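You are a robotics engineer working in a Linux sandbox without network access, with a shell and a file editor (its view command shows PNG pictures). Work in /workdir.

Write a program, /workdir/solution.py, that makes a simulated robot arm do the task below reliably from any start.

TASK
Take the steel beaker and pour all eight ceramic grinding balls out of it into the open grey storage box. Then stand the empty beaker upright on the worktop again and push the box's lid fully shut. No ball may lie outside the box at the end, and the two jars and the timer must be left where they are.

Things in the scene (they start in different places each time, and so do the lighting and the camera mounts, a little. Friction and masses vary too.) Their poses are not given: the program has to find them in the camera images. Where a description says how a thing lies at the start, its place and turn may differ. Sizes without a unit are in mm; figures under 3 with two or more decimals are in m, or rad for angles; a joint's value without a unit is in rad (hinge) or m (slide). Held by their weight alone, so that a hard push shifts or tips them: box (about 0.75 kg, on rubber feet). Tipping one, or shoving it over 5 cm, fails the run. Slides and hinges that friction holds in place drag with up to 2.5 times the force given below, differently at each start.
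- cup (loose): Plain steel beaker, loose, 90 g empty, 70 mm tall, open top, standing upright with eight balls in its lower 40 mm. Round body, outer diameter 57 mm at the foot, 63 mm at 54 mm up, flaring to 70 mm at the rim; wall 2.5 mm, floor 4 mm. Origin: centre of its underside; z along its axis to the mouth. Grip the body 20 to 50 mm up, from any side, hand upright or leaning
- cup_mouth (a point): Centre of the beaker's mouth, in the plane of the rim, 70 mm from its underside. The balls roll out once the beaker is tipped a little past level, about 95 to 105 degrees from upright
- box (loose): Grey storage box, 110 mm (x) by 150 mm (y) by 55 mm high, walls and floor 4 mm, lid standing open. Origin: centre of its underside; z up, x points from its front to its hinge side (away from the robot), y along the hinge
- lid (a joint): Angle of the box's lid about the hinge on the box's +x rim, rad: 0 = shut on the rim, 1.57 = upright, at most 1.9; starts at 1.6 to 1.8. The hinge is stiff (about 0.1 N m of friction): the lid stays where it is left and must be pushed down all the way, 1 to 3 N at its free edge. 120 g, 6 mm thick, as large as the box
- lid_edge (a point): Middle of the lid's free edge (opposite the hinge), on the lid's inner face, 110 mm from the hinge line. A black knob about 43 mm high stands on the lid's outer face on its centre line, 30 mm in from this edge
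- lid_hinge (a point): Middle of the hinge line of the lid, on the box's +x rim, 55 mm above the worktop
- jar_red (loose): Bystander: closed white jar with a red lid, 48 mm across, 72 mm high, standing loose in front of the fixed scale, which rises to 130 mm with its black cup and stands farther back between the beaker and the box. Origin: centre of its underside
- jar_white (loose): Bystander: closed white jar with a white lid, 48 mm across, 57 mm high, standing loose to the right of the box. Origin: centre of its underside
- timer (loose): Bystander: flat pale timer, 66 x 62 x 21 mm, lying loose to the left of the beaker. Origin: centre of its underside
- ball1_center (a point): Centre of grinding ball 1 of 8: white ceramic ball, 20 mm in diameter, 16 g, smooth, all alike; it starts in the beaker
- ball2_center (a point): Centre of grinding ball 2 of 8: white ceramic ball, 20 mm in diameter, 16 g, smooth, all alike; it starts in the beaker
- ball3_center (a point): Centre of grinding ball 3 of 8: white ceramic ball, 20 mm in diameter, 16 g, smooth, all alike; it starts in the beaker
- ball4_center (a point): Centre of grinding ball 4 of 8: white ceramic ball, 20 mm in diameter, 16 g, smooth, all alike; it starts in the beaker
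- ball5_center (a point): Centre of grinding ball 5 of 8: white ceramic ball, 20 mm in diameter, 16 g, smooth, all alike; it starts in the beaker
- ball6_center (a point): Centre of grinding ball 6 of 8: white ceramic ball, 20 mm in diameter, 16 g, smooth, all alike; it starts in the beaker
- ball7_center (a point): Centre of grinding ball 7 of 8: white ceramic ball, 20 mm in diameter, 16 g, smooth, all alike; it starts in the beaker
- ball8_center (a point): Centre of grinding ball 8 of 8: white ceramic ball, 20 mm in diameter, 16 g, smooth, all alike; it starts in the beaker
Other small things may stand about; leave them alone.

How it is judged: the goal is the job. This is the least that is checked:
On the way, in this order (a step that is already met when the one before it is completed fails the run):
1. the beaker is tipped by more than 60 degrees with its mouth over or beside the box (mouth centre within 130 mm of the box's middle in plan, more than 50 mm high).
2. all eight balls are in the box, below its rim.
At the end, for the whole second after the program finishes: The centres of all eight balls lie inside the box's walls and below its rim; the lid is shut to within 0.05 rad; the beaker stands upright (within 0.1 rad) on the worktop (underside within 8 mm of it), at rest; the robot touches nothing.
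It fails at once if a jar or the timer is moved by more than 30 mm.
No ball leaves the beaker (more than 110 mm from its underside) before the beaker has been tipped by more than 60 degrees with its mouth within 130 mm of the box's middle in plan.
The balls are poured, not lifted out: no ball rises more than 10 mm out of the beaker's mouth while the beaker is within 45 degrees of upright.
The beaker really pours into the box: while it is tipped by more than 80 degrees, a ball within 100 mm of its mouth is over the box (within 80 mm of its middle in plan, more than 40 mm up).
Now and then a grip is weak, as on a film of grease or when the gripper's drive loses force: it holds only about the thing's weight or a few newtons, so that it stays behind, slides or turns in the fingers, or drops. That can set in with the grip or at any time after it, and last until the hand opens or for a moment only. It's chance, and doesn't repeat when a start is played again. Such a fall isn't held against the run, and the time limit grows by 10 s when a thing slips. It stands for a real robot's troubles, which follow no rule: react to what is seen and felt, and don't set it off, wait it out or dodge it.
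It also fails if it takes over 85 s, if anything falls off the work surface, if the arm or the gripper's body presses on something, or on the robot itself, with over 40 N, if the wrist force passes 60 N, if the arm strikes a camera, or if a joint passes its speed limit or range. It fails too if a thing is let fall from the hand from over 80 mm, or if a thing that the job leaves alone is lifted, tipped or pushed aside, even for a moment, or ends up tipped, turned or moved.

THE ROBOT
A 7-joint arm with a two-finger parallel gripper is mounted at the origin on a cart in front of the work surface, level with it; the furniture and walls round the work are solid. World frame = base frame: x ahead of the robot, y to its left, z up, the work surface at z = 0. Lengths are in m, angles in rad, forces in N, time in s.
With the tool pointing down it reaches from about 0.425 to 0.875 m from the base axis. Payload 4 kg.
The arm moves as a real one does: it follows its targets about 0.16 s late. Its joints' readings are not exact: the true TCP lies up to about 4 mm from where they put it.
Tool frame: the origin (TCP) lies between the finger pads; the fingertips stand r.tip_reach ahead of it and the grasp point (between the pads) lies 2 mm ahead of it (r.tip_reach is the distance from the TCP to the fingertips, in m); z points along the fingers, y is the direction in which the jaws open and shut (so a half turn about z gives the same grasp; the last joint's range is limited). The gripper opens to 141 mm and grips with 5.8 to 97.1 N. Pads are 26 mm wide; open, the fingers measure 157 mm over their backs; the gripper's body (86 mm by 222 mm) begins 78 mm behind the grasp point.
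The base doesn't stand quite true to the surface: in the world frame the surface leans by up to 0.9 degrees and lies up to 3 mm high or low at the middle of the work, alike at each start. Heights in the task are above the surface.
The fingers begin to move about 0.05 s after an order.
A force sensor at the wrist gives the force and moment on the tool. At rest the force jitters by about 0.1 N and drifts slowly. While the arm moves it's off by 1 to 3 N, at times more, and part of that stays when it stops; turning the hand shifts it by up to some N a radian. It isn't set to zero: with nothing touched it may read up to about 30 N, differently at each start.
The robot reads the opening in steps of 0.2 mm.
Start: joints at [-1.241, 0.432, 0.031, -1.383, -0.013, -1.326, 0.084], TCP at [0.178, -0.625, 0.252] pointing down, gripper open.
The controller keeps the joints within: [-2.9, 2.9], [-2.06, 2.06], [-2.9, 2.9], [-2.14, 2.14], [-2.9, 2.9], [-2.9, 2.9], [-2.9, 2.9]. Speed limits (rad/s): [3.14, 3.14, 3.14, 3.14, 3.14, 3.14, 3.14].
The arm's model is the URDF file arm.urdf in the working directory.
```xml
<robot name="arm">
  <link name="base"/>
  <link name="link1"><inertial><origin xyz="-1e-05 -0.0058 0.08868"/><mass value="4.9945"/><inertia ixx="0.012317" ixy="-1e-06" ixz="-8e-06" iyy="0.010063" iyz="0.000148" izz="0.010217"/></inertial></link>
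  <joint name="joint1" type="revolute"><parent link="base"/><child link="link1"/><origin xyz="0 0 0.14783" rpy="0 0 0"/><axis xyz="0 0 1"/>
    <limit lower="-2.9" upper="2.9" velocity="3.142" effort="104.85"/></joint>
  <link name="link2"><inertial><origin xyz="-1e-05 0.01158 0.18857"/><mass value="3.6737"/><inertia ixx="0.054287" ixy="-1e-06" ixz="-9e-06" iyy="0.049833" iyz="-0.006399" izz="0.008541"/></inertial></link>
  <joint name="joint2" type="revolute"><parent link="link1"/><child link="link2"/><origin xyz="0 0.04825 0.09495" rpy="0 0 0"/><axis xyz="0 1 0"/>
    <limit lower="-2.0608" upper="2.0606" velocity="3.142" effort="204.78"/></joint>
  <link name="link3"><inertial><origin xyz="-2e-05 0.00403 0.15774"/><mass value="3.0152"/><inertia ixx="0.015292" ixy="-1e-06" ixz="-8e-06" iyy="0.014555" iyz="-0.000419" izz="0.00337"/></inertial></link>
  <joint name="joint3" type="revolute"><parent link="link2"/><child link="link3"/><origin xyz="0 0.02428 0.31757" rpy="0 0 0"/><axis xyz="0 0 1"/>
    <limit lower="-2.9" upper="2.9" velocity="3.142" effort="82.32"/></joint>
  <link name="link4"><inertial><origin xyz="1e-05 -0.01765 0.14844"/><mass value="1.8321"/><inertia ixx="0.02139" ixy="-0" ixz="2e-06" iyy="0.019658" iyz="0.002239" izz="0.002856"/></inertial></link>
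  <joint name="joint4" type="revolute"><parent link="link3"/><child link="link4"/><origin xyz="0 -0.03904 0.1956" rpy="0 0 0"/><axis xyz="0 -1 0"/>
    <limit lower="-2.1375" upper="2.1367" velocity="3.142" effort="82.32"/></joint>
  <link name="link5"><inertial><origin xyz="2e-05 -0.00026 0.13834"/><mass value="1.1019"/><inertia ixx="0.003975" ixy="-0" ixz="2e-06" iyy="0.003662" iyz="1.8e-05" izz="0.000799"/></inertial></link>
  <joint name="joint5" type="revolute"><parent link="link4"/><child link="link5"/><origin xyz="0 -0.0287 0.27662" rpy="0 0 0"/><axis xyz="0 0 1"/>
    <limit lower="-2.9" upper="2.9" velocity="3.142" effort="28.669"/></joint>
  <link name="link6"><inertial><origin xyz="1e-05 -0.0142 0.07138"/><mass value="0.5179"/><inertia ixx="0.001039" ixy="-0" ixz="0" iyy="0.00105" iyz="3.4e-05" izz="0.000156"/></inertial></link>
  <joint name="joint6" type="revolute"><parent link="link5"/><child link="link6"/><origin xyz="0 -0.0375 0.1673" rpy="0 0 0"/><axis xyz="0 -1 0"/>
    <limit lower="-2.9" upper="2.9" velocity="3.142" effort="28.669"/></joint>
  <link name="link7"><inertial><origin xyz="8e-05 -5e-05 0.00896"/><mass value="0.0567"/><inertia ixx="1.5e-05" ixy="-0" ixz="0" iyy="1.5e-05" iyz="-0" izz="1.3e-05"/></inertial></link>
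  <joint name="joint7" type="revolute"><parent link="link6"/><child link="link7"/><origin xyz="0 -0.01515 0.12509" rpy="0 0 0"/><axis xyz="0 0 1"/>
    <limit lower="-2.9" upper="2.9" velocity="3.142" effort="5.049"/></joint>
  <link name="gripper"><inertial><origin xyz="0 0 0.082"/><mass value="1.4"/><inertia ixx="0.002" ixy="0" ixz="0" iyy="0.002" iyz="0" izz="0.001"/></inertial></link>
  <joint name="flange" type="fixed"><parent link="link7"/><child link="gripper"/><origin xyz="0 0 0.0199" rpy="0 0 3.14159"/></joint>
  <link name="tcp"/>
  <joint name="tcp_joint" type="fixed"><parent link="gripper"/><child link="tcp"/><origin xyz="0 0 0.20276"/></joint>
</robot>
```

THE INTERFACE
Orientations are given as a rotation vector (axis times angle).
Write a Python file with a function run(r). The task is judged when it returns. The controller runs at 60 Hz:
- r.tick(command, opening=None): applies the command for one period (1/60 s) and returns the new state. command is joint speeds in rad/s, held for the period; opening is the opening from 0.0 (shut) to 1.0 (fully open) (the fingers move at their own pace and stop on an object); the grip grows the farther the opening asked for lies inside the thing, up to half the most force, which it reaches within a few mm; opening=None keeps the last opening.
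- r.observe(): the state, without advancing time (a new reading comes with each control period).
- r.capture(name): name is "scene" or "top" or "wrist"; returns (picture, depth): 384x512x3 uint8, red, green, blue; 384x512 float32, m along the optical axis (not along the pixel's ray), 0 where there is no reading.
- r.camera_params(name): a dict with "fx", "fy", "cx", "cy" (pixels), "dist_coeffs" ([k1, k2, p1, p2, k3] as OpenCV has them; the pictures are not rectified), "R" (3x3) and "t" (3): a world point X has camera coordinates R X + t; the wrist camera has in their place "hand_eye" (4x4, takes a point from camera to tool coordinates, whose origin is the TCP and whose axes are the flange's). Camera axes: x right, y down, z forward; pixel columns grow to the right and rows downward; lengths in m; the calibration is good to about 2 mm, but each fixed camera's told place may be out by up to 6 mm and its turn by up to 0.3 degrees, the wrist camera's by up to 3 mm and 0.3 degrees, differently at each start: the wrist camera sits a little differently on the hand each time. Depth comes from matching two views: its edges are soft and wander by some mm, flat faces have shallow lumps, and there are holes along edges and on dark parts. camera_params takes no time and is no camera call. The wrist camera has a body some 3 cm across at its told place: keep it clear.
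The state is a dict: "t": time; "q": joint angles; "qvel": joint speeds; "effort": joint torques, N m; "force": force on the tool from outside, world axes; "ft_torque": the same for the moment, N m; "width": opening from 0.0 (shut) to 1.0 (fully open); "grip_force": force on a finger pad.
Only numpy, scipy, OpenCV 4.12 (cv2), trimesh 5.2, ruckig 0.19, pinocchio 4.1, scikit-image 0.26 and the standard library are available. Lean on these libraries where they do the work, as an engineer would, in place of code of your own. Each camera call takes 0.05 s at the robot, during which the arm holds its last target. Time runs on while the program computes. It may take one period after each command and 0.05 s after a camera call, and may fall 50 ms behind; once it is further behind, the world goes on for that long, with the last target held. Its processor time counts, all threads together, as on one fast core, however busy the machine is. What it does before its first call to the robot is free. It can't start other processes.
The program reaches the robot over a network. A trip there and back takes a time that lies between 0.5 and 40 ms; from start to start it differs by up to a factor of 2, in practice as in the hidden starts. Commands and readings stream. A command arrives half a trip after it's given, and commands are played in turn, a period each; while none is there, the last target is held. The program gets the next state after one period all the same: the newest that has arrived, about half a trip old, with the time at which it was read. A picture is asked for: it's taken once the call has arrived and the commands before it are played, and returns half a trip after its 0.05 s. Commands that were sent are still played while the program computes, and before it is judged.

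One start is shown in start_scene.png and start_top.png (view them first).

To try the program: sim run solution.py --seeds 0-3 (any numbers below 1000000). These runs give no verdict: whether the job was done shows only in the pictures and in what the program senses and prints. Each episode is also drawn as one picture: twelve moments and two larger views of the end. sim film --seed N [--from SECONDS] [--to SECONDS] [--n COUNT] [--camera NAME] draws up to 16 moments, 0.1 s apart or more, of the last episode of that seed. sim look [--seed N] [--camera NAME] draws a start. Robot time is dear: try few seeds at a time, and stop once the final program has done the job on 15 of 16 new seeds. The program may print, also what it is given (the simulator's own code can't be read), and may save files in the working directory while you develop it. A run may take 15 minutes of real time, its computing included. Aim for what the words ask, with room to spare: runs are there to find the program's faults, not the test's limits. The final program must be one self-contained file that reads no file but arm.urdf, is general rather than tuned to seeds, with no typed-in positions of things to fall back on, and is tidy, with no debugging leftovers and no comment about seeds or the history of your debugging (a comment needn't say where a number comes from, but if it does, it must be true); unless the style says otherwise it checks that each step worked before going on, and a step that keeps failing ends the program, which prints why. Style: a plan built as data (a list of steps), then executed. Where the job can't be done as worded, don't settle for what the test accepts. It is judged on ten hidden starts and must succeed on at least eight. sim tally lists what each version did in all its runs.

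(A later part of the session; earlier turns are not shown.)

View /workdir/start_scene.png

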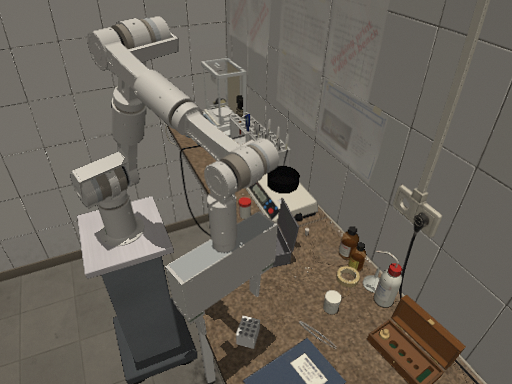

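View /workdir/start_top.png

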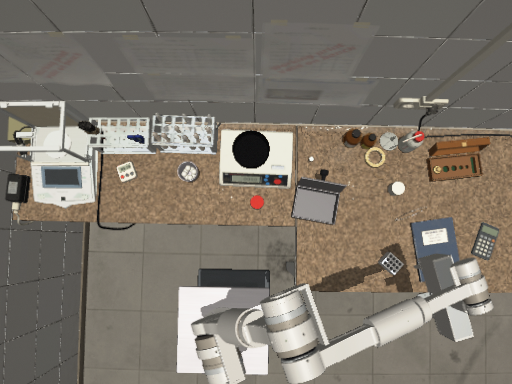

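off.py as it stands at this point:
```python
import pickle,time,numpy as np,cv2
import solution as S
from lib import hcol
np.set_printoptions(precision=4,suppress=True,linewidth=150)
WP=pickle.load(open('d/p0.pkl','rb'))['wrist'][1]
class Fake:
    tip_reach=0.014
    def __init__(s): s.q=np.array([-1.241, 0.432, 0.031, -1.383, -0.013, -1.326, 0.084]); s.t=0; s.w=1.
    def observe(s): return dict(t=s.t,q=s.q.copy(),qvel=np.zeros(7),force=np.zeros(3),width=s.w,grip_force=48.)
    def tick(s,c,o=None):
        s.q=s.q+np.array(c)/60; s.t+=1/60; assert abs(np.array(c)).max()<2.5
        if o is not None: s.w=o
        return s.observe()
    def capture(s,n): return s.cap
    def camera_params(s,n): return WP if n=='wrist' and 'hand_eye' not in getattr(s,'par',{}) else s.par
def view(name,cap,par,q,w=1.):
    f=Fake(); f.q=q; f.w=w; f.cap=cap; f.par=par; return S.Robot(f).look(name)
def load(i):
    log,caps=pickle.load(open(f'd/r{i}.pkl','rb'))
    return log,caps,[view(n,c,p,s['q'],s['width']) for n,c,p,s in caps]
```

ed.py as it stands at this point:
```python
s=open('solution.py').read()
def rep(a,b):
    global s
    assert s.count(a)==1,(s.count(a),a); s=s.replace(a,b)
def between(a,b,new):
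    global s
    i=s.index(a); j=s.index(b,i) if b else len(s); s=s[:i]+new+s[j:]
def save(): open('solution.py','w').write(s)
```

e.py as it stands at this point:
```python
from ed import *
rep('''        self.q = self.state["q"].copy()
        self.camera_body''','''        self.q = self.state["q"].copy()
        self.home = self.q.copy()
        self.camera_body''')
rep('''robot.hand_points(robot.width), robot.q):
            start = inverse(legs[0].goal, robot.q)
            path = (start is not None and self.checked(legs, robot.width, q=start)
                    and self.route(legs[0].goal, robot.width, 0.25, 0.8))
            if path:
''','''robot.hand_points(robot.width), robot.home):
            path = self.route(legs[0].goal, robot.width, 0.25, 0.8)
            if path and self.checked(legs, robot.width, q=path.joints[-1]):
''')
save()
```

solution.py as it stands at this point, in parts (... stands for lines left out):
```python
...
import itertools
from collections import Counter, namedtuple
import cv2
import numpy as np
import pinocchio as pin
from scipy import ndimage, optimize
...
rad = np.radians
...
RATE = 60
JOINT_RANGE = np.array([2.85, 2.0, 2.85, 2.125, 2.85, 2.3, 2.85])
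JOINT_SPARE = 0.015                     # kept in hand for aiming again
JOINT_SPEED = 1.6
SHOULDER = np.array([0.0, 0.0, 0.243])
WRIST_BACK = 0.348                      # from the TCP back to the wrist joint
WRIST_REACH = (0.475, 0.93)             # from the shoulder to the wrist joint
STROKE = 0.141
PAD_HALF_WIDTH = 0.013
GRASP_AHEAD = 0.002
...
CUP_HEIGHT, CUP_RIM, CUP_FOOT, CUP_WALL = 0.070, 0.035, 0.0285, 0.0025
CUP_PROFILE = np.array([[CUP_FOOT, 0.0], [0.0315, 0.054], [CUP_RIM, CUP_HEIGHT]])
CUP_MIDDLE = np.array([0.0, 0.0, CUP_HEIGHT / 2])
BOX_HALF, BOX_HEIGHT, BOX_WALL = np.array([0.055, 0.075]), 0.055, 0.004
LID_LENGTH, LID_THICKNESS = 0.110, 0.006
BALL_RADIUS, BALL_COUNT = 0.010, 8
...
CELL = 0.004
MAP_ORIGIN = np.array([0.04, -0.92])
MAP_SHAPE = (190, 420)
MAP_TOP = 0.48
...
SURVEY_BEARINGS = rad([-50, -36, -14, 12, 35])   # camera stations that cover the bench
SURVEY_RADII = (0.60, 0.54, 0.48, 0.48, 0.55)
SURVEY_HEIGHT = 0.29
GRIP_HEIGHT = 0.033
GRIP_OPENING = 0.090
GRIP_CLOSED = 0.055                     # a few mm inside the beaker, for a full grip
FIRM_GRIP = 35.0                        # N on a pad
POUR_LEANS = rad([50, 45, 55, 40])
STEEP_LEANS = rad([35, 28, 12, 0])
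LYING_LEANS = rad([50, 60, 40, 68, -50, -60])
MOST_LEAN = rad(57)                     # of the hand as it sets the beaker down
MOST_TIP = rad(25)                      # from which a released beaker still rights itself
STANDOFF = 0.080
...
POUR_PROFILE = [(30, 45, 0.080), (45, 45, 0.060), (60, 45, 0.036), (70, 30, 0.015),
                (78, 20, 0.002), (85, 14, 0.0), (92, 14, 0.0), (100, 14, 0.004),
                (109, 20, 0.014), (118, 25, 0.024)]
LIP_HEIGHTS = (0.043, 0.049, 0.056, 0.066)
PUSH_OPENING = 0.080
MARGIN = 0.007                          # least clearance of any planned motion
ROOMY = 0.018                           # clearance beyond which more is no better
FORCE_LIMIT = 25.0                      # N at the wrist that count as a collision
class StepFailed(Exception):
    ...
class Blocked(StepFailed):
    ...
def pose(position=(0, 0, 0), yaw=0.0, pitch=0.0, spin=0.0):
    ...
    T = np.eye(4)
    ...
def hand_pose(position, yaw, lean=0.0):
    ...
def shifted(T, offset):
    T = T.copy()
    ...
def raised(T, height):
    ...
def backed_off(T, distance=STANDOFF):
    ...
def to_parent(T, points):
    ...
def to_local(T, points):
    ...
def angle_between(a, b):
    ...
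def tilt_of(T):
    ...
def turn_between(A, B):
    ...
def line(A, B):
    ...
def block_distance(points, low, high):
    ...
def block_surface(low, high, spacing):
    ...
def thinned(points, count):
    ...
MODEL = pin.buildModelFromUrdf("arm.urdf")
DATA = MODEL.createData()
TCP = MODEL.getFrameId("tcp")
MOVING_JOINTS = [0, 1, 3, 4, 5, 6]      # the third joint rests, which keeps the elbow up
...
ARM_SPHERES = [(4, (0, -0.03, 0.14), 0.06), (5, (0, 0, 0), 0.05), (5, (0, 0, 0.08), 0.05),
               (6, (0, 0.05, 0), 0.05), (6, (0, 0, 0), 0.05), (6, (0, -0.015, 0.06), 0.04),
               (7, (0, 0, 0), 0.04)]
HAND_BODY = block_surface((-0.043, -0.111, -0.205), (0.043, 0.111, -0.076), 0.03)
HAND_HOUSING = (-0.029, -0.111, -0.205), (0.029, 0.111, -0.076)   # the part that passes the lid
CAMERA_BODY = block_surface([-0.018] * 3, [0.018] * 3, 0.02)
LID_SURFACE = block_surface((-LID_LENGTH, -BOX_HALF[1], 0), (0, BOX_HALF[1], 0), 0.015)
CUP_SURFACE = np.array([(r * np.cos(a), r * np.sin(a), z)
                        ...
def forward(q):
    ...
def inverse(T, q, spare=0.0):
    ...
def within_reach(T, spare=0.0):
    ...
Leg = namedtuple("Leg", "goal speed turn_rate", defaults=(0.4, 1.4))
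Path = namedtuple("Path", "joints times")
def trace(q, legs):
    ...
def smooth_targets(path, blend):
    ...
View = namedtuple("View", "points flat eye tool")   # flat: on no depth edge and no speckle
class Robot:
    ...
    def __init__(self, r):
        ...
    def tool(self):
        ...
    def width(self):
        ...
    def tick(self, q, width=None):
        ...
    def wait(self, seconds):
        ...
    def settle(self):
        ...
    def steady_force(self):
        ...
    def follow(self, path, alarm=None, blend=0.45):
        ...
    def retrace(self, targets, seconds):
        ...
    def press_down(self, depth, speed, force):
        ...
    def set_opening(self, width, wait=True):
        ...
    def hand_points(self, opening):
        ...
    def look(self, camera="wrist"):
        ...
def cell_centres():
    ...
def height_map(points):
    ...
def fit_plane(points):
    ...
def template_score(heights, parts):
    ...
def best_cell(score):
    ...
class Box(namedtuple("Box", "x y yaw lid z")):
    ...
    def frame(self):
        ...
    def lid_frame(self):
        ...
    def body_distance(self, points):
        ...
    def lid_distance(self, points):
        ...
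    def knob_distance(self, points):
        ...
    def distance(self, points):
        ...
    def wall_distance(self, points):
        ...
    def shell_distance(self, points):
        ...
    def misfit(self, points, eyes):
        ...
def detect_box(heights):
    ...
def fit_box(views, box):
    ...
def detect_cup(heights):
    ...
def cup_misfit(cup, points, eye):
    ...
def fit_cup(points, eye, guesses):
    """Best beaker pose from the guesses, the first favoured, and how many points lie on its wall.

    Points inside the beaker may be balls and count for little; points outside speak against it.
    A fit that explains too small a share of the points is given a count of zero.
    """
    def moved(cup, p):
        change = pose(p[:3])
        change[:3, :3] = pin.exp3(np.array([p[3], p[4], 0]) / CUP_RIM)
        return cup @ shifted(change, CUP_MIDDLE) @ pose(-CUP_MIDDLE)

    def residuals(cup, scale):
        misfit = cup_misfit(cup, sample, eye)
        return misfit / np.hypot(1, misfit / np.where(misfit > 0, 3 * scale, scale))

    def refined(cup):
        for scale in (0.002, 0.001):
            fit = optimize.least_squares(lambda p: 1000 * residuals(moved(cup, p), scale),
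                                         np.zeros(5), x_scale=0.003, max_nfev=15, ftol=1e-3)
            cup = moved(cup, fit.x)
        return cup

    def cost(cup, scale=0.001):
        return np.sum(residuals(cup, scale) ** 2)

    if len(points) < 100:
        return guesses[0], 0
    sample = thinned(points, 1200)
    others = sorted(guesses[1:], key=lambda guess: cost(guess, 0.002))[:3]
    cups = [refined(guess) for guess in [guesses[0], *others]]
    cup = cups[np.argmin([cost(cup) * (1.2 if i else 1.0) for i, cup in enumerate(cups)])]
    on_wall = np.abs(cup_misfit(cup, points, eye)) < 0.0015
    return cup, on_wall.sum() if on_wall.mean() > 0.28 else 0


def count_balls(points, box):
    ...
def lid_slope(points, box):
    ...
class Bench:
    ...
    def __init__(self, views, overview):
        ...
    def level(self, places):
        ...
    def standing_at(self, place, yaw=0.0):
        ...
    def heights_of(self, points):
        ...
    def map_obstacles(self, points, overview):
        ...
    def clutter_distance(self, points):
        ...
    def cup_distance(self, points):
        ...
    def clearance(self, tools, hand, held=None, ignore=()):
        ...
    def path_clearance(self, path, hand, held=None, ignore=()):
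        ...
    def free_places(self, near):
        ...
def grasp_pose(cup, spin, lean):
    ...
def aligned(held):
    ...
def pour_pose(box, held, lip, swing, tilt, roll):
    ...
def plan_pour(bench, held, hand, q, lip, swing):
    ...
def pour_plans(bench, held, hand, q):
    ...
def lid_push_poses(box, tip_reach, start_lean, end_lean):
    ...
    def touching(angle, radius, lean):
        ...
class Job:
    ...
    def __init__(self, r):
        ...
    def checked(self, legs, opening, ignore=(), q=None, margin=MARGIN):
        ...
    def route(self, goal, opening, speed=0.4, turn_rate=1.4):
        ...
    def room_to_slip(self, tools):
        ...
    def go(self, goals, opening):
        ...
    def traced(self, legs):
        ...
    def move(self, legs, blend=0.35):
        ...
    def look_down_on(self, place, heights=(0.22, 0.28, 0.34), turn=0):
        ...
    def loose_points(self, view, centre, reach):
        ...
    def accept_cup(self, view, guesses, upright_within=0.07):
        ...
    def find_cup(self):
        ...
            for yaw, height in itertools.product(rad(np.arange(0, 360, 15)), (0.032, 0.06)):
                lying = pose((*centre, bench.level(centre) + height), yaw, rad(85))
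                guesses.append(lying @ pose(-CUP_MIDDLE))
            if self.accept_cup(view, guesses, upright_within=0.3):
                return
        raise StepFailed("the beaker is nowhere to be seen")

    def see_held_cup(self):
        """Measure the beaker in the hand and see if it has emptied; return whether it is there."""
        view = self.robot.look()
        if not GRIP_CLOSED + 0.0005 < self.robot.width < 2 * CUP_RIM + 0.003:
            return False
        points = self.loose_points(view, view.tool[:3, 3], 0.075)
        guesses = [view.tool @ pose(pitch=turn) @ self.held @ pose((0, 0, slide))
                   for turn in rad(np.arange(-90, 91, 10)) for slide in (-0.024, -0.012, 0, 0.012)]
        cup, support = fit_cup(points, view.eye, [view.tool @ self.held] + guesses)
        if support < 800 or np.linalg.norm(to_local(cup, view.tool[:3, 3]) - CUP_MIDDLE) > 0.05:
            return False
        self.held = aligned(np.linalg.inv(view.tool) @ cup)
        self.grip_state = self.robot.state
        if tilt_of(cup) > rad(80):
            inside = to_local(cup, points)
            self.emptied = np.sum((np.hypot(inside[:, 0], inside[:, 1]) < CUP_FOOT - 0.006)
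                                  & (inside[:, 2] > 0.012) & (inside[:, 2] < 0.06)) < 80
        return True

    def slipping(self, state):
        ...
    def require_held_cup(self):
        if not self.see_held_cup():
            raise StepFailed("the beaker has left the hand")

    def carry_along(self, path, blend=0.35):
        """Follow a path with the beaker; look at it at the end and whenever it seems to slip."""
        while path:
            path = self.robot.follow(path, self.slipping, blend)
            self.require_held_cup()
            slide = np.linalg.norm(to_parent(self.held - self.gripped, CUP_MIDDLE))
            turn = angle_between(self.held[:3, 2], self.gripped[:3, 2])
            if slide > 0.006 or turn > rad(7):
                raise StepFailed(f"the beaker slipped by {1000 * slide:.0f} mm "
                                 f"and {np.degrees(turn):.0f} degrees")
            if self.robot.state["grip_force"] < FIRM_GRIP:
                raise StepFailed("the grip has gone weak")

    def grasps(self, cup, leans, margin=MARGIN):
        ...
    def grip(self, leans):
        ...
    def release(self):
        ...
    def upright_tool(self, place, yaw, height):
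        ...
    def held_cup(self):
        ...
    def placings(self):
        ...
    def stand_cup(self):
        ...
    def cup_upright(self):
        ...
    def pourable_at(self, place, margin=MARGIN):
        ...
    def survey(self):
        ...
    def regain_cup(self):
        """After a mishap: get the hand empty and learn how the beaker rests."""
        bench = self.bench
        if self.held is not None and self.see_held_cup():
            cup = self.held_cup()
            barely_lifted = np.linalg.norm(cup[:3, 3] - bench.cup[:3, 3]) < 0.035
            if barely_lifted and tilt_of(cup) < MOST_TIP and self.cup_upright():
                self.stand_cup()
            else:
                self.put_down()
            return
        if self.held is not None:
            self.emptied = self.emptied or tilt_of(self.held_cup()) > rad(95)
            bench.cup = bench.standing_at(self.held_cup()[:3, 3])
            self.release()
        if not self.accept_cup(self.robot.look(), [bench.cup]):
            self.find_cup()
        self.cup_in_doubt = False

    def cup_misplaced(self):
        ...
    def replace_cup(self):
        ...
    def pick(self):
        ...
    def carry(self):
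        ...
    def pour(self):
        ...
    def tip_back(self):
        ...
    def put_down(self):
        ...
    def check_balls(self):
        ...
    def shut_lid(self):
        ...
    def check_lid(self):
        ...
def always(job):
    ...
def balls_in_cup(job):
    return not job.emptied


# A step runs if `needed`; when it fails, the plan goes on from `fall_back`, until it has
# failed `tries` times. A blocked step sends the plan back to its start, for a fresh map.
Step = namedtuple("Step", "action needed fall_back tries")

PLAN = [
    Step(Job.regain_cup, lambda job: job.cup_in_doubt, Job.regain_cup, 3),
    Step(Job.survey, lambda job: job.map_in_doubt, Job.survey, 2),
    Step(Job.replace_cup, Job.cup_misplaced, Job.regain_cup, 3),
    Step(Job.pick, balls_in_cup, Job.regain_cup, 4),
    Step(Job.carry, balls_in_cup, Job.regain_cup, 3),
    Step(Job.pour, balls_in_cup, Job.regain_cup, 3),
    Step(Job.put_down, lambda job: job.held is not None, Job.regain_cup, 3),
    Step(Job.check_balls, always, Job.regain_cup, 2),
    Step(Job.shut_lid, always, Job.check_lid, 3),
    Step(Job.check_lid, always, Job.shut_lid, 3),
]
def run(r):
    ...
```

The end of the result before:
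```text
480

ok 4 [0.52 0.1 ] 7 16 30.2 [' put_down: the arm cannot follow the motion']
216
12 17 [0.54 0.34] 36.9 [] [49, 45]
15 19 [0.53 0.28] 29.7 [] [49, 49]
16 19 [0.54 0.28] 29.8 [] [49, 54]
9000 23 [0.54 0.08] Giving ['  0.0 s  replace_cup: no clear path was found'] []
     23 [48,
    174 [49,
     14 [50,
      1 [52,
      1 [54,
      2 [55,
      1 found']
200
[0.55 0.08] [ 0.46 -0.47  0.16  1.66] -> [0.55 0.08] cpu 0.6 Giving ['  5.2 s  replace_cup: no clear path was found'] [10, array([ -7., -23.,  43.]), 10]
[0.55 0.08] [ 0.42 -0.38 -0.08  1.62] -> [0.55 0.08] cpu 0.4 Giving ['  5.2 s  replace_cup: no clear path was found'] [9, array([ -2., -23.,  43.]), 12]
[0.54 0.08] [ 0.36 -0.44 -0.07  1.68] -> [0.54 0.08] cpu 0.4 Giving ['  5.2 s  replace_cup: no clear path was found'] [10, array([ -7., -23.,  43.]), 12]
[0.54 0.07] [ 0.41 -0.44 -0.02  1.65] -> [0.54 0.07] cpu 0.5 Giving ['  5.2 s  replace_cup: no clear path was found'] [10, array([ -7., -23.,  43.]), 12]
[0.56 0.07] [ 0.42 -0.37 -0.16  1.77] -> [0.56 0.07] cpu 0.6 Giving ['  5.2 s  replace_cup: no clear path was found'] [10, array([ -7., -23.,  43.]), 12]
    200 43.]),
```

```bash
cd /workdir && cat solution.py harness.py inject.py > fk.py; echo "FAULT=(lambda j: j.robot.tool[2,3]>0.050, 0.8, 0.25)" >> fk.py; sim run fk.py --seeds 405
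```

```text
seed 405: ran (62.88 s, 2.19 s of it while the program computed)
  peaks (forces smoothed over 0.04 s; joint_speed as a share of its limit): {'wrist_N': 12.19, 'joint_speed': 0.52}
  printed:
           fit_box [0.4342, -0.4772, 0.0869, 1.7368, 0.0022]
      7.5 s  survey: done
           rest [0.548 0.135 0.002] 1.2 2315 4907
           held True 12.1 [ 0.3  3.1 -2.9] 14.5 66.1 48.5 False
       FAULT at 12.56
           held True 13.1 [-0.   3.4 -3.1] 15.2 66.1 48.5 False
           held True 13.9 [ 0.5  3.3 -2.9] 14.5 66.1 48.5 False
           held True 15.4 [ 0.   3.3 -2.3] 14.6 66.1 48.5 False
           rest [0.541 0.178 0.002] 1.7 2399 5070
     19.3 s  replace_cup: done
           rest [0.541 0.182 0.003] 0.3 5933 6832
           held True 23.9 [4.7 2.6 0.3] 56.1 60.5 48.0 False
           held True 24.9 [4.4 2.7 0.4] 56.1 60.5 48.1 False
     24.9 s  pick: done
           held True 28.3 [ 6.3  2.7 -0.3] 57.3 59.8 48.5 False
           held True 31.7 [ 6.7  2.7 -0.3] 57.0 59.8 48.5 False
     31.7 s  carry: done
           held True 33.8 [ 6.6  2.7 -0.2] 57.0 59.8 48.5 False
           held True 38.0 [ 7.8  2.8 -0.5] 55.4 59.8 48.5 True
     38.0 s  pour: done
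           held True 41.5 [ 7.2  2.5 -0.3] 55.5 59.8 48.5 True
           held True 44.4 [ 7.1  2.5 -0.3] 55.5 59.8 48.5 True
           rest [ 0.401 -0.319  0.004] 0.6 5038 5280
     48.7 s  put_down: done
           fit_box [0.4357, -0.4791, 0.0763, 1.7369, 0.0022]
           count_balls 8
     51.9 s  check_balls: done
     60.0 s  shut_lid: done
     61.5 s  check_lid: done
    log 40
seed 405 drawn, picture: /workdir/pics/film_88_405.png
1 run
```

```bash
cd /workdir && cat solution.py harness.py inject.py > fk.py; echo "FAULT=(lambda j: j.robot.tool[2,3]>0.050, 3.0, 0.3)" >> fk.py; sim run fk.py --seeds 405
```

```text
seed 405: ran (64.44 s, 2.36 s of it while the program computed)
  peaks (forces smoothed over 0.04 s; joint_speed as a share of its limit): {'wrist_N': 12.44, 'joint_speed': 0.52}
  printed:
           fit_box [0.4342, -0.4772, 0.0869, 1.7368, 0.0022]
      7.5 s  survey: done
           rest [0.548 0.137 0.002] 0.8 2349 4943
           held True 12.2 [ 1.   3.2 -3.2] 14.6 66.1 48.5 False
       FAULT at 12.62
           held False 13.2 [ 1.   3.2 -3.2] 14.6 66.5 48.5 False
     13.2 s  replace_cup: the beaker has left the hand
           held False 13.3 [ 1.   3.2 -3.2] 14.6 66.5 48.5 False
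           rest [0.544 0.133 0.002] 1.1 1880 4176
     15.1 s  regain_cup: done
           rest [0.543 0.133 0.002] 1.7 2276 4811
           held True 17.9 [-0.2  3.  -3.1] 14.6 66.5 47.9 False
           held True 19.1 [-0.4  2.9 -3.1] 14.7 66.5 47.9 False
           held True 20.8 [-0.1  3.2 -3. ] 14.4 66.5 47.9 False
           rest [0.521 0.157 0.002] 1.6 2375 5027
     24.7 s  replace_cup: done
           rest [0.522 0.161 0.004] 0.5 5282 6499
           held True 28.8 [ 4.2  2.6 -1.5] 51.2 60.7 48.1 False
           held True 29.7 [ 4.   2.4 -1.4] 51.2 60.7 48.2 False
     29.7 s  pick: done
           held True 34.6 [ 3.7  2.4 -0.9] 51.0 60.7 48.2 False
     34.6 s  carry: done
           held True 36.7 [ 3.8  2.7 -0.9] 51.0 60.7 48.2 False
           held True 41.0 [ 5.6  2.6 -1.3] 49.0 60.3 48.4 True
     41.0 s  pour: done
           held True 44.2 [ 4.9  2.5 -1.1] 49.0 60.3 48.4 True
           held True 46.6 [ 4.7  2.6 -0.9] 49.1 60.3 48.4 True
           rest [ 0.422 -0.318  0.004] 0.2 6066 6363
     50.6 s  put_down: done
           fit_box [0.4365, -0.4786, 0.0785, 1.7321, 0.0022]
           count_balls 8
     53.6 s  check_balls: done
     61.5 s  shut_lid: done
     63.0 s  check_lid: done
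    log 41
seed 405 drawn, picture: /workdir/pics/film_89_405.png
1 run
```

```bash
cd /workdir && export OPENBLAS_NUM_THREADS=1; cat > t19.py <<'E'
from off import *
log,caps,V=load(41); print([round(c[3]['t'],1) for c in caps][:12])
B=S.Bench(V[1:6],V[0]); j=S.Job(Fake()); j.bench=B; j.accept_cup(V[6],[B.cup]); h0=S.aligned(np.linalg.inv(V[7].tool)@B.cup)
ims=[]
for k in (7,8,9):
    v=V[k]; P=j.loose_points(v,v.tool[:3,3],.075)
    g=[v.tool@S.pose(pitch=t)@h0@S.pose((0,0,s)) for t in np.radians(np.arange(-90,91,10)) for s in (-.024,-.012,0,.012)]
    c,n=S.fit_cup(P,v.eye,[v.tool@h0]+g); m=S.cup_misfit(c,P,v.eye); h=np.linalg.inv(v.tool)@c
    print(k,len(P),n,(abs(m)<.0015).sum(),(m>.0015).sum(),c[:3,3],S.to_parent(h,S.CUP_MIDDLE),np.degrees(np.arctan2(h[0,2],-h[2,2])),v.tool[2,3])
    d=caps[k][1][1]; ims.append(np.vstack([caps[k][1][0][...,::-1],cv2.applyColorMap((np.clip((d-.1)/.15,0,1)*255).astype(np.uint8),cv2.COLORMAP_JET)]))
cv2.imwrite('o.png',np.hstack(ims))
E
python t19.py
```

View /workdir/o.png

```text
[0.0, 1.8, 3.5, 4.7, 6.1, 7.4, 10.3, 12.1, 13.1, 13.2, 15.0, 16.0]
7 5468 1634 1634 2 [0.5448 0.1331 0.0031] [ 0.0008  0.0032 -0.0022] 14.590775711838292 0.03572793506520741
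8 4459 0 1041 2 [0.5412 0.1352 0.0075] [-0.0044  0.0023  0.0114] 15.527793767770302 0.054541951381315984
9 4637 0 1164 2 [0.5414 0.1347 0.0068] [-0.0047  0.0028  0.0123] 15.097747400628132 0.05472667694454231
```

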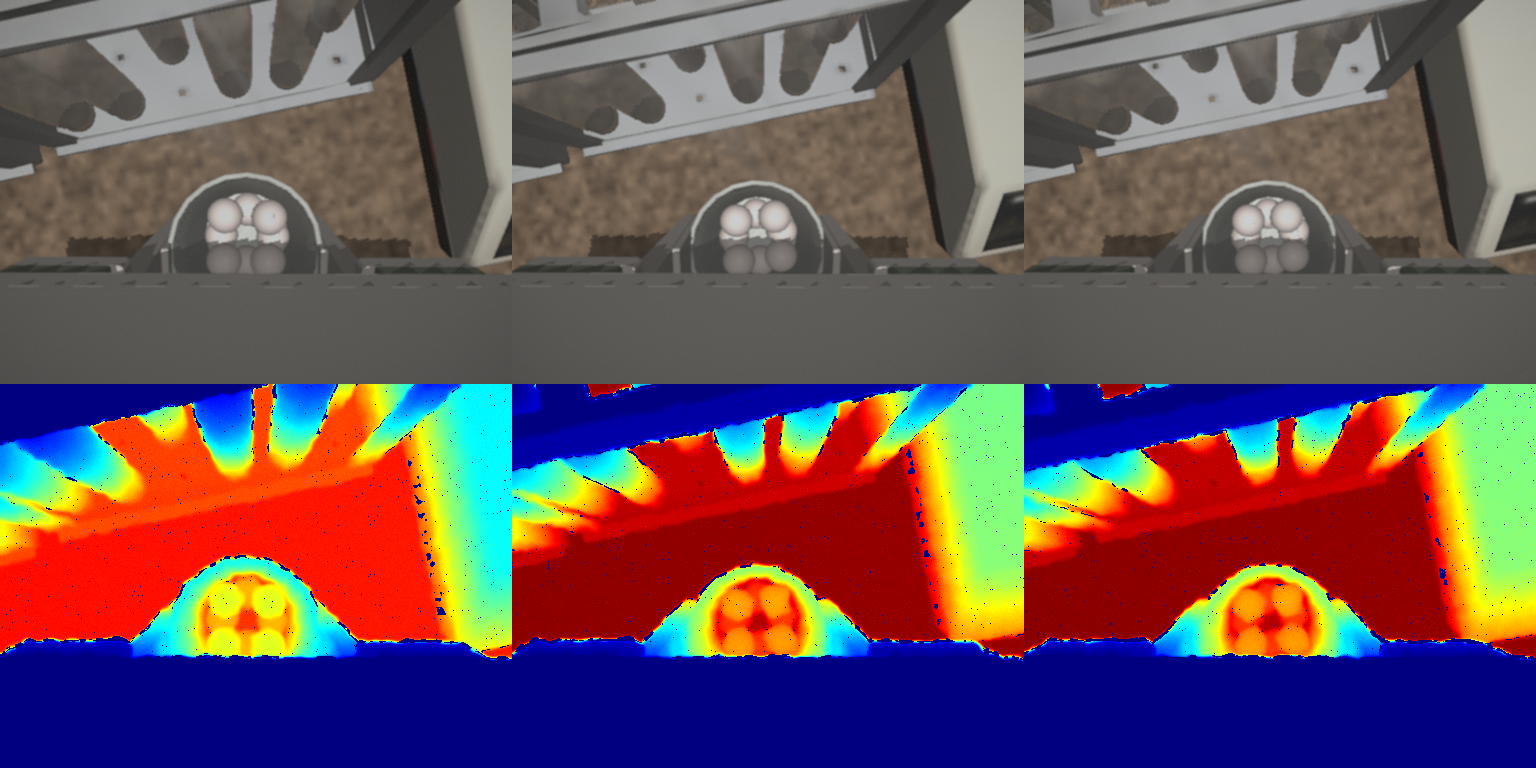

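```bash
cd /workdir && export OPENBLAS_NUM_THREADS=1; cat > e.py <<'E'
from ed import *
rep('''    on_wall = np.abs(cup_misfit(cup, points, eye)) < 0.0015
    return cup, on_wall.sum() if on_wall.mean() > 0.28 else 0
''','''    misfit = cup_misfit(cup, points, eye)
    on_wall, outside = np.sum(np.abs(misfit) < 0.0015), np.sum(misfit > 0.0015)
    return cup, on_wall if on_wall > max(0.15 * len(points), 0.5 * outside) else 0
''')
rep('''    def see_held_cup(self):
''','''    def feel_cup(self):
        """Whether something as wide as the beaker keeps the fingers apart."""
        return GRIP_CLOSED + 0.0005 < self.robot.width < 2 * CUP_RIM + 0.003

    def see_held_cup(self):
''')
rep('''        if not GRIP_CLOSED + 0.0005 < self.robot.width < 2 * CUP_RIM + 0.003:
            return False
''','''        if not self.feel_cup():
            return False
''')
rep("if support < 800 or","if support < 600 or")
rep('''        if not self.see_held_cup():
            raise StepFailed("the beaker has left the hand")
''','''        if not self.see_held_cup() and not self.feel_cup():
            raise StepFailed("the beaker has left the hand")
''')
rep('''            path = self.robot.follow(path, self.slipping, blend)
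            self.require_held_cup()
''','''            path = self.robot.follow(path, self.slipping, blend)
            if not self.see_held_cup():
                raise StepFailed("the beaker is not seen in the hand")
''')
rep("if self.held is not None and self.see_held_cup():","if self.held is not None and (self.see_held_cup() or self.feel_cup()):")
save()
E
python e.py; awk 'length>100' solution.py; python t19.py; cat solution.py harness.py inject.py > fk.py; echo "FAULT=(lambda j: j.robot.tool[2,3]>0.050, 3.0, 0.3)" >> fk.py; sim run fk.py --seeds 405
```

```text
[0.0, 1.8, 3.5, 4.7, 6.1, 7.4, 10.3, 12.1, 13.1, 13.2, 15.0, 16.0]
7 5468 1634 1634 2 [0.5448 0.1331 0.0031] [ 0.0008  0.0032 -0.0022] 14.590775711838292 0.03572793506520741
8 4459 1041 1041 2 [0.5412 0.1352 0.0075] [-0.0044  0.0023  0.0114] 15.527793767770302 0.054541951381315984
9 4637 1164 1164 2 [0.5414 0.1347 0.0068] [-0.0047  0.0028  0.0123] 15.097747400628132 0.05472667694454231
seed 405: ran (27.72 s, 1.59 s of it while the program computed)
  peaks (forces smoothed over 0.04 s; joint_speed as a share of its limit): {'wrist_N': 11.75, 'joint_speed': 0.49}
  printed:
           fit_box [0.4342, -0.4772, 0.0869, 1.7368, 0.0022]
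      7.5 s  survey: done
           rest [0.548 0.137 0.002] 0.5 2424 5024
           held True 12.3 [ 0.8  3.  -2.8] 14.5 67.0 14.7 False
           held True 12.8 [ 0.9  2.9 -2.8] 14.4 67.2 13.5 False
     12.8 s  replace_cup: the grip has gone weak
           held True 12.9 [ 0.9  3.3 -2.7] 14.4 67.2 13.5 False
           rest [0.548 0.132 0.002] 1.7 2533 5168
     15.8 s  regain_cup: done
           rest [0.549 0.132 0.002] 1.8 2344 4875
           held True 18.7 [-0.4  3.1 -4. ] 14.8 67.2 12.8 False
           held True 19.2 [-0.1  3.  -3.9] 14.6 67.2 12.2 False
     19.2 s  replace_cup: the grip has gone weak
           held True 19.4 [-0.4  3.1 -3.9] 14.8 67.2 12.2 False
           rest [0.547 0.128 0.002] 1.5 2584 5232
     22.2 s  regain_cup: done
           rest [0.547 0.127 0.001] 1.6 2388 4949
           held True 25.4 [ 0.4  3.1 -4.2] 14.4 66.1 48.4 False
       FAULT at 25.8
           held True 26.4 [-6.9  3.2 12.8] 15.9 66.5 48.5 False
     26.4 s  replace_cup: the beaker slipped by 18 mm and 1 degrees
    Giving up: replace_cup failed 3 times, last because the beaker slipped by 18 mm and 1 degrees.
    log 42
seed 405 drawn, picture: /workdir/pics/film_90_405.png
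1 run
```

```bash
cd /workdir && export OPENBLAS_NUM_THREADS=1; cat > e.py <<'E'
from ed import *
rep("Job.cup_misplaced, Job.regain_cup, 3)","Job.cup_misplaced, Job.regain_cup, 5)")
rep("Step(Job.pick, balls_in_cup, Job.regain_cup, 4)","Step(Job.pick, balls_in_cup, Job.regain_cup, 5)")
rep("Step(Job.carry, balls_in_cup, Job.regain_cup, 3)","Step(Job.carry, balls_in_cup, Job.regain_cup, 4)")
save()
E
python e.py; cp solution.py v21.py; sim run solution.py --seeds 500-507
```

```text
seed 500: ran (48.19 s, 2.0 s of it while the program computed)
  peaks (forces smoothed over 0.04 s; joint_speed as a share of its limit): {'wrist_N': 13.17, 'joint_speed': 0.54}
  printed:
      7.6 s  survey: done
     13.5 s  pick: done
     18.0 s  carry: done
     24.4 s  pour: done
     34.7 s  put_down: done
     37.8 s  check_balls: done
     45.5 s  shut_lid: done
     46.9 s  check_lid: done
seed 501: ran (46.75 s, 1.76 s of it while the program computed)
  peaks (forces smoothed over 0.04 s; joint_speed as a share of its limit): {'wrist_N': 14.07, 'joint_speed': 0.53}
  printed:
      7.8 s  survey: done
     13.5 s  pick: done
     18.0 s  carry: done
     24.2 s  pour: done
     33.2 s  put_down: done
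     36.2 s  check_balls: done
     44.0 s  shut_lid: done
     45.5 s  check_lid: done
seed 502: ran (46.65 s, 1.75 s of it while the program computed)
  peaks (forces smoothed over 0.04 s; joint_speed as a share of its limit): {'wrist_N': 13.24, 'joint_speed': 0.55}
  printed:
      7.7 s  survey: done
     13.5 s  pick: done
     17.7 s  carry: done
     24.1 s  pour: done
     33.1 s  put_down: done
     36.1 s  check_balls: done
     43.9 s  shut_lid: done
     45.4 s  check_lid: done
seed 503: ran (47.8 s, 1.82 s of it while the program computed)
  peaks (forces smoothed over 0.04 s; joint_speed as a share of its limit): {'wrist_N': 14.2, 'joint_speed': 0.54}
  printed:
      8.0 s  survey: done
     13.6 s  pick: done
     17.9 s  carry: done
     24.3 s  pour: done
     33.9 s  put_down: done
     36.9 s  check_balls: done
     45.1 s  shut_lid: done
     46.5 s  check_lid: done
seed 504: ran (48.05 s, 1.74 s of it while the program computed)
  peaks (forces smoothed over 0.04 s; joint_speed as a share of its limit): {'wrist_N': 14.77, 'joint_speed': 0.54}
  printed:
      7.6 s  survey: done
     13.6 s  pick: done
     18.4 s  carry: done
     24.7 s  pour: done
     34.3 s  put_down: done
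     37.4 s  check_balls: done
     45.2 s  shut_lid: done
     46.8 s  check_lid: done
seed 505: ran (48.33 s, 1.73 s of it while the program computed)
  peaks (forces smoothed over 0.04 s; joint_speed as a share of its limit): {'wrist_N': 16.54, 'joint_speed': 0.54}
  printed:
      7.6 s  survey: done
     13.3 s  pick: done
     17.8 s  carry: done
     24.1 s  pour: done
     34.0 s  put_down: done
     37.2 s  check_balls: done
     45.5 s  shut_lid: done
     47.0 s  check_lid: done
seed 506: ran (47.99 s, 1.76 s of it while the program computed)
  peaks (forces smoothed over 0.04 s; joint_speed as a share of its limit): {'wrist_N': 12.61, 'joint_speed': 0.52}
  printed:
      7.7 s  survey: done
     13.6 s  pick: done
     19.4 s  carry: done
     25.8 s  pour: done
     34.8 s  put_down: done
     37.5 s  check_balls: done
     45.3 s  shut_lid: done
     46.7 s  check_lid: done
seed 507: ran (48.08 s, 1.68 s of it while the program computed)
  peaks (forces smoothed over 0.04 s; joint_speed as a share of its limit): {'wrist_N': 17.22, 'joint_speed': 0.52}
  printed:
      7.8 s  survey: done
     13.5 s  pick: done
     17.9 s  carry: done
     24.2 s  pour: done
     34.3 s  put_down: done
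     37.4 s  check_balls: done
     45.3 s  shut_lid: done
     46.8 s  check_lid: done
seed 500 drawn, picture: /workdir/pics/film_98_500.png
seed 501 drawn, picture: /workdir/pics/film_98_501.png
seed 502 drawn, picture: /workdir/pics/film_98_502.png
seed 503 drawn, picture: /workdir/pics/film_98_503.png
seed 504 drawn, picture: /workdir/pics/film_98_504.png
seed 505 drawn, picture: /workdir/pics/film_98_505.png
seed 506 drawn, picture: /workdir/pics/film_98_506.png
seed 507 drawn, picture: /workdir/pics/film_98_507.png
8 run
```

```bash
cd /workdir && sim run solution.py --seeds 508-515; sim tally | tail -25
```

```text
seed 508: ran (47.57 s, 2.08 s of it while the program computed)
  peaks (forces smoothed over 0.04 s; joint_speed as a share of its limit): {'wrist_N': 10.53, 'joint_speed': 0.55}
  printed:
      7.8 s  survey: done
     13.6 s  pick: done
     18.3 s  carry: done
     24.8 s  pour: done
     34.8 s  put_down: done
     37.8 s  check_balls: done
     45.0 s  shut_lid: done
     46.3 s  check_lid: done
seed 509: ran (47.43 s, 2.13 s of it while the program computed)
  peaks (forces smoothed over 0.04 s; joint_speed as a share of its limit): {'wrist_N': 14.8, 'joint_speed': 0.54}
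  printed:
      7.9 s  survey: done
     14.0 s  pick: done
     18.0 s  carry: done
     24.6 s  pour: done
     34.0 s  put_down: done
     36.9 s  check_balls: done
     44.6 s  shut_lid: done
     46.1 s  check_lid: done
seed 510: ran (56.9 s, 2.13 s of it while the program computed)
  peaks (forces smoothed over 0.04 s; joint_speed as a share of its limit): {'wrist_N': 13.2, 'joint_speed': 0.54}
  printed:
      8.1 s  survey: done
     13.8 s  pick: the grip has gone weak
     18.8 s  regain_cup: done
     22.8 s  pick: done
     27.2 s  carry: done
     34.0 s  pour: done
     43.3 s  put_down: done
     46.5 s  check_balls: done
     54.2 s  shut_lid: done
     55.6 s  check_lid: done
seed 511: ran (49.68 s, 1.91 s of it while the program computed)
  peaks (forces smoothed over 0.04 s; joint_speed as a share of its limit): {'wrist_N': 15.08, 'joint_speed': 0.52}
  printed:
      7.7 s  survey: done
     13.4 s  pick: done
     18.4 s  carry: done
     24.9 s  pour: done
     35.3 s  put_down: done
     38.6 s  check_balls: done
     46.9 s  shut_lid: done
     48.4 s  check_lid: done
seed 512: ran (47.93 s, 2.12 s of it while the program computed)
  peaks (forces smoothed over 0.04 s; joint_speed as a share of its limit): {'wrist_N': 15.52, 'joint_speed': 0.52}
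  printed:
      7.7 s  survey: done
     13.6 s  pick: done
     18.5 s  carry: done
     24.5 s  pour: done
     34.6 s  put_down: done
     38.0 s  check_balls: done
     45.3 s  shut_lid: done
     46.6 s  check_lid: done
seed 513: ran (48.68 s, 1.73 s of it while the program computed)
  peaks (forces smoothed over 0.04 s; joint_speed as a share of its limit): {'wrist_N': 15.07, 'joint_speed': 0.55}
  printed:
      7.7 s  survey: done
     13.3 s  pick: done
     17.7 s  carry: done
     24.3 s  pour: done
     35.0 s  put_down: done
     38.3 s  check_balls: done
     46.0 s  shut_lid: done
     47.4 s  check_lid: done
seed 514: ran (47.09 s, 1.85 s of it while the program computed)
  peaks (forces smoothed over 0.04 s; joint_speed as a share of its limit): {'wrist_N': 13.79, 'joint_speed': 0.55}
  printed:
      7.7 s  survey: done
     13.7 s  pick: done
     17.7 s  carry: done
     23.8 s  pour: done
     34.0 s  put_down: done
     37.0 s  check_balls: done
     44.4 s  shut_lid: done
     45.8 s  check_lid: done
seed 515: ran (48.93 s, 1.77 s of it while the program computed)
  peaks (forces smoothed over 0.04 s; joint_speed as a share of its limit): {'wrist_N': 13.54, 'joint_speed': 0.58}
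  printed:
      8.0 s  survey: done
     13.7 s  pick: done
     18.8 s  carry: done
     25.0 s  pour: done
     35.5 s  put_down: done
     38.3 s  check_balls: done
     46.0 s  shut_lid: done
     47.6 s  check_lid: done
seed 508 drawn, picture: /workdir/pics/film_106_508.png
seed 509 drawn, picture: /workdir/pics/film_106_509.png
seed 510 drawn, picture: /workdir/pics/film_106_510.png
seed 511 drawn, picture: /workdir/pics/film_106_511.png
seed 512 drawn, picture: /workdir/pics/film_106_512.png
seed 513 drawn, picture: /workdir/pics/film_106_513.png
seed 514 drawn, picture: /workdir/pics/film_106_514.png
seed 515 drawn, picture: /workdir/pics/film_106_515.png
8 run
versions 1-18: 63 runs
version 19, dev.py: 1 runs, on seeds 200; peak wrist force 5 N, highest fall 0 mm, largest shift of a thing to be left alone 0 mm
version 20, solution.py: 9 runs, on seeds 200,300-307; peak wrist force 16 N, highest fall 62 mm, largest shift of a thing to be left alone 0 mm
version 21, dev.py: 2 runs, on seeds 300,307; peak wrist force 15 N, highest fall 45 mm, largest shift of a thing to be left alone 0 mm
version 22, fg.py: 1 runs, on seeds 307; peak wrist force 5 N, highest fall 38 mm, largest shift of a thing to be left alone 0 mm
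version 23, fg.py: 1 runs, on seeds 307; peak wrist force 16 N, highest fall 52 mm, largest shift of a thing to be left alone 0 mm
version 24, fh.py: 1 runs, on seeds 300; peak wrist force 14 N, highest fall 58 mm, largest shift of a thing to be left alone 0 mm
version 25, solution.py: 8 runs, on seeds 400-407; peak wrist force 16 N, highest fall 66 mm, largest shift of a thing to be left alone 0 mm
version 26, dev.py: 1 runs, on seeds 405; peak wrist force 13 N, highest fall 44 mm, largest shift of a thing to be left alone 0 mm
version 27, fk.py: 1 runs, on seeds 405; peak wrist force 12 N, highest fall 40 mm, largest shift of a thing to be left alone 0 mm
version 28, fk.py: 1 runs, on seeds 405; peak wrist force 12 N, highest fall 54 mm, largest shift of a thing to be left alone 0 mm
version 29, fk.py: 1 runs, on seeds 405; peak wrist force 12 N, highest fall 5 mm, largest shift of a thing to be left alone 0 mm
version 30, solution.py as it stands: 16 runs, on seeds 500-515; peak wrist force 17 N, highest fall 70 mm, largest shift of a thing to be left alone 0 mm
```

```bash
cd /workdir && python - <<'E'
import cv2,numpy as np,glob,ast,re
ims=[]
for s in range(500,516):
    im=cv2.imread(glob.glob(f'pics/film_*_{s}.png')[0])[790:1020,700:1170].copy(); cv2.putText(im,str(s),(5,20),0,.7,(0,255,255),2); ims.append(im)
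cv2.imwrite('o.png',np.vstack([np.hstack(ims[i:i+4]) for i in range(0,16,4)]))
s=open('solution.py').read(); t=ast.parse(s)
names={n.name for n in ast.walk(t) if isinstance(n,(ast.FunctionDef,ast.ClassDef))}|set(re.findall(r'\b[A-Z][A-Z_]{2,}\b',s))
print('used once:',[n for n in names if len(re.findall(r'\b'+n+r'\b',s))<2]); print(len(s.splitlines()),re.findall(r'(?i).*(?:seed|debug|todo|pickle|open\().*',s))
E
cmp solution.py v21.py
```

View /workdir/o.png

```text
used once: ['TM_SQDIFF', 'MORPH_GRADIENT', 'LOCAL_WORLD_ALIGNED', 'run', 'CC_STAT_AREA']
1270 []
```

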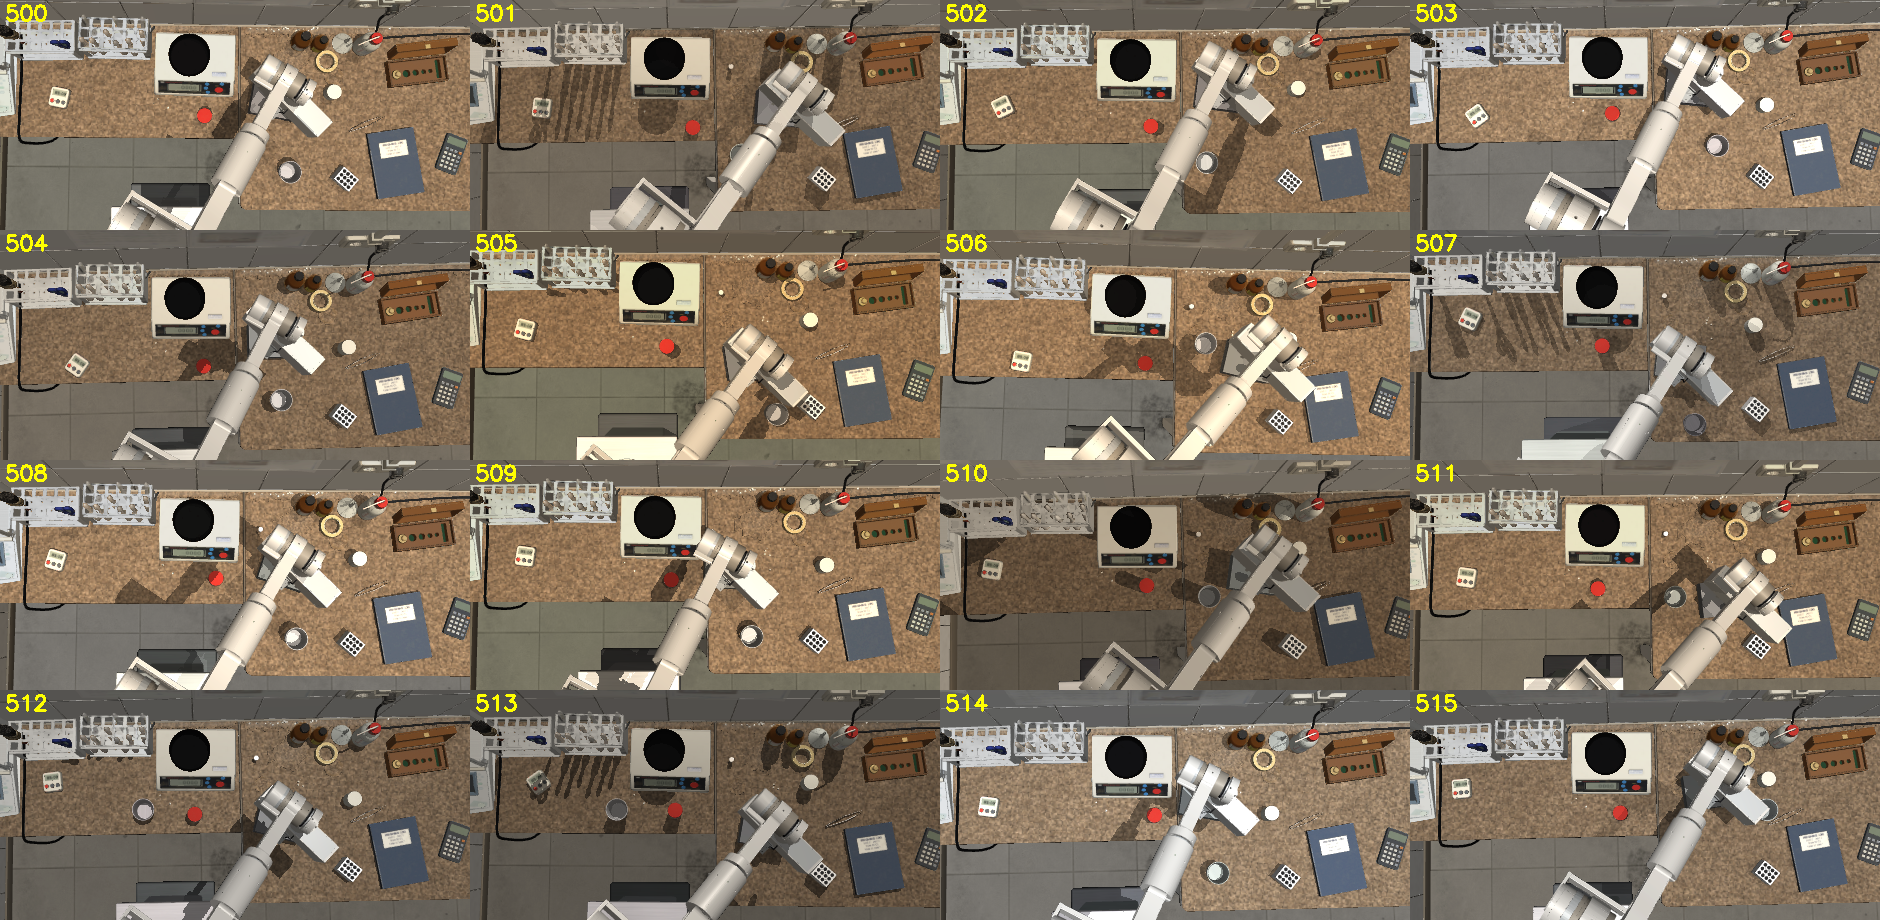

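```bash
cd /workdir && python - <<'E'
import cv2,numpy as np,glob
ims=[]
for s in range(500,516):
    im=cv2.resize(cv2.imread(glob.glob(f'pics/film_*_{s}.png')[0])[675:1025,:600],None,fx=.65,fy=.65); cv2.putText(im,str(s),(5,20),0,.7,(0,255,255),2); ims.append(im)
cv2.imwrite('o.png',np.vstack([np.hstack(ims[i:i+4]) for i in range(0,16,4)]))
E
```

View /workdir/o.png

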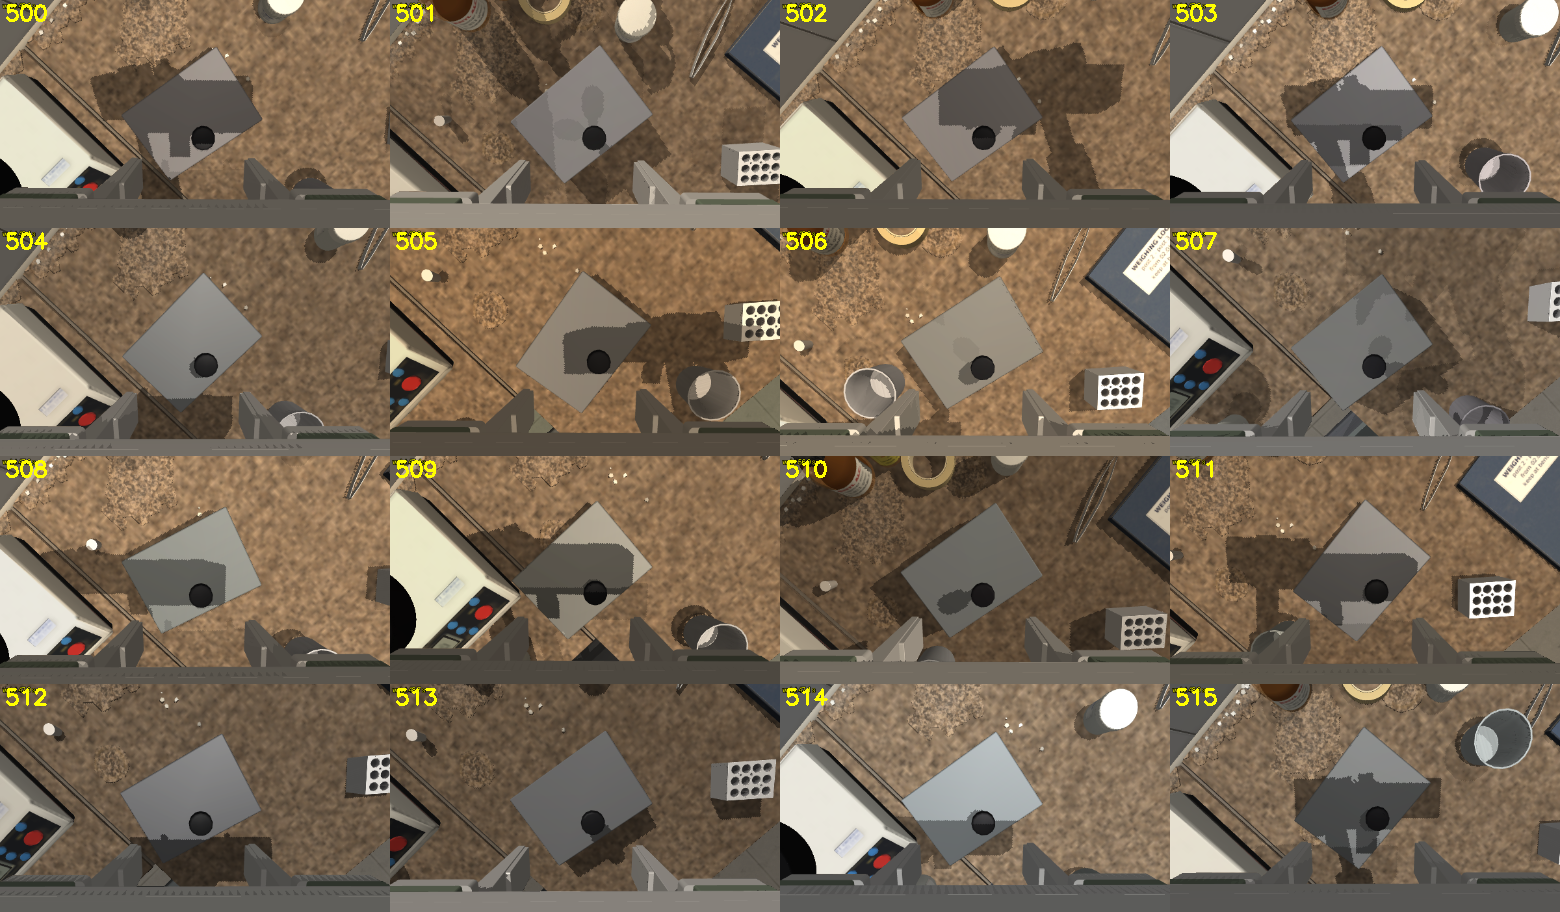

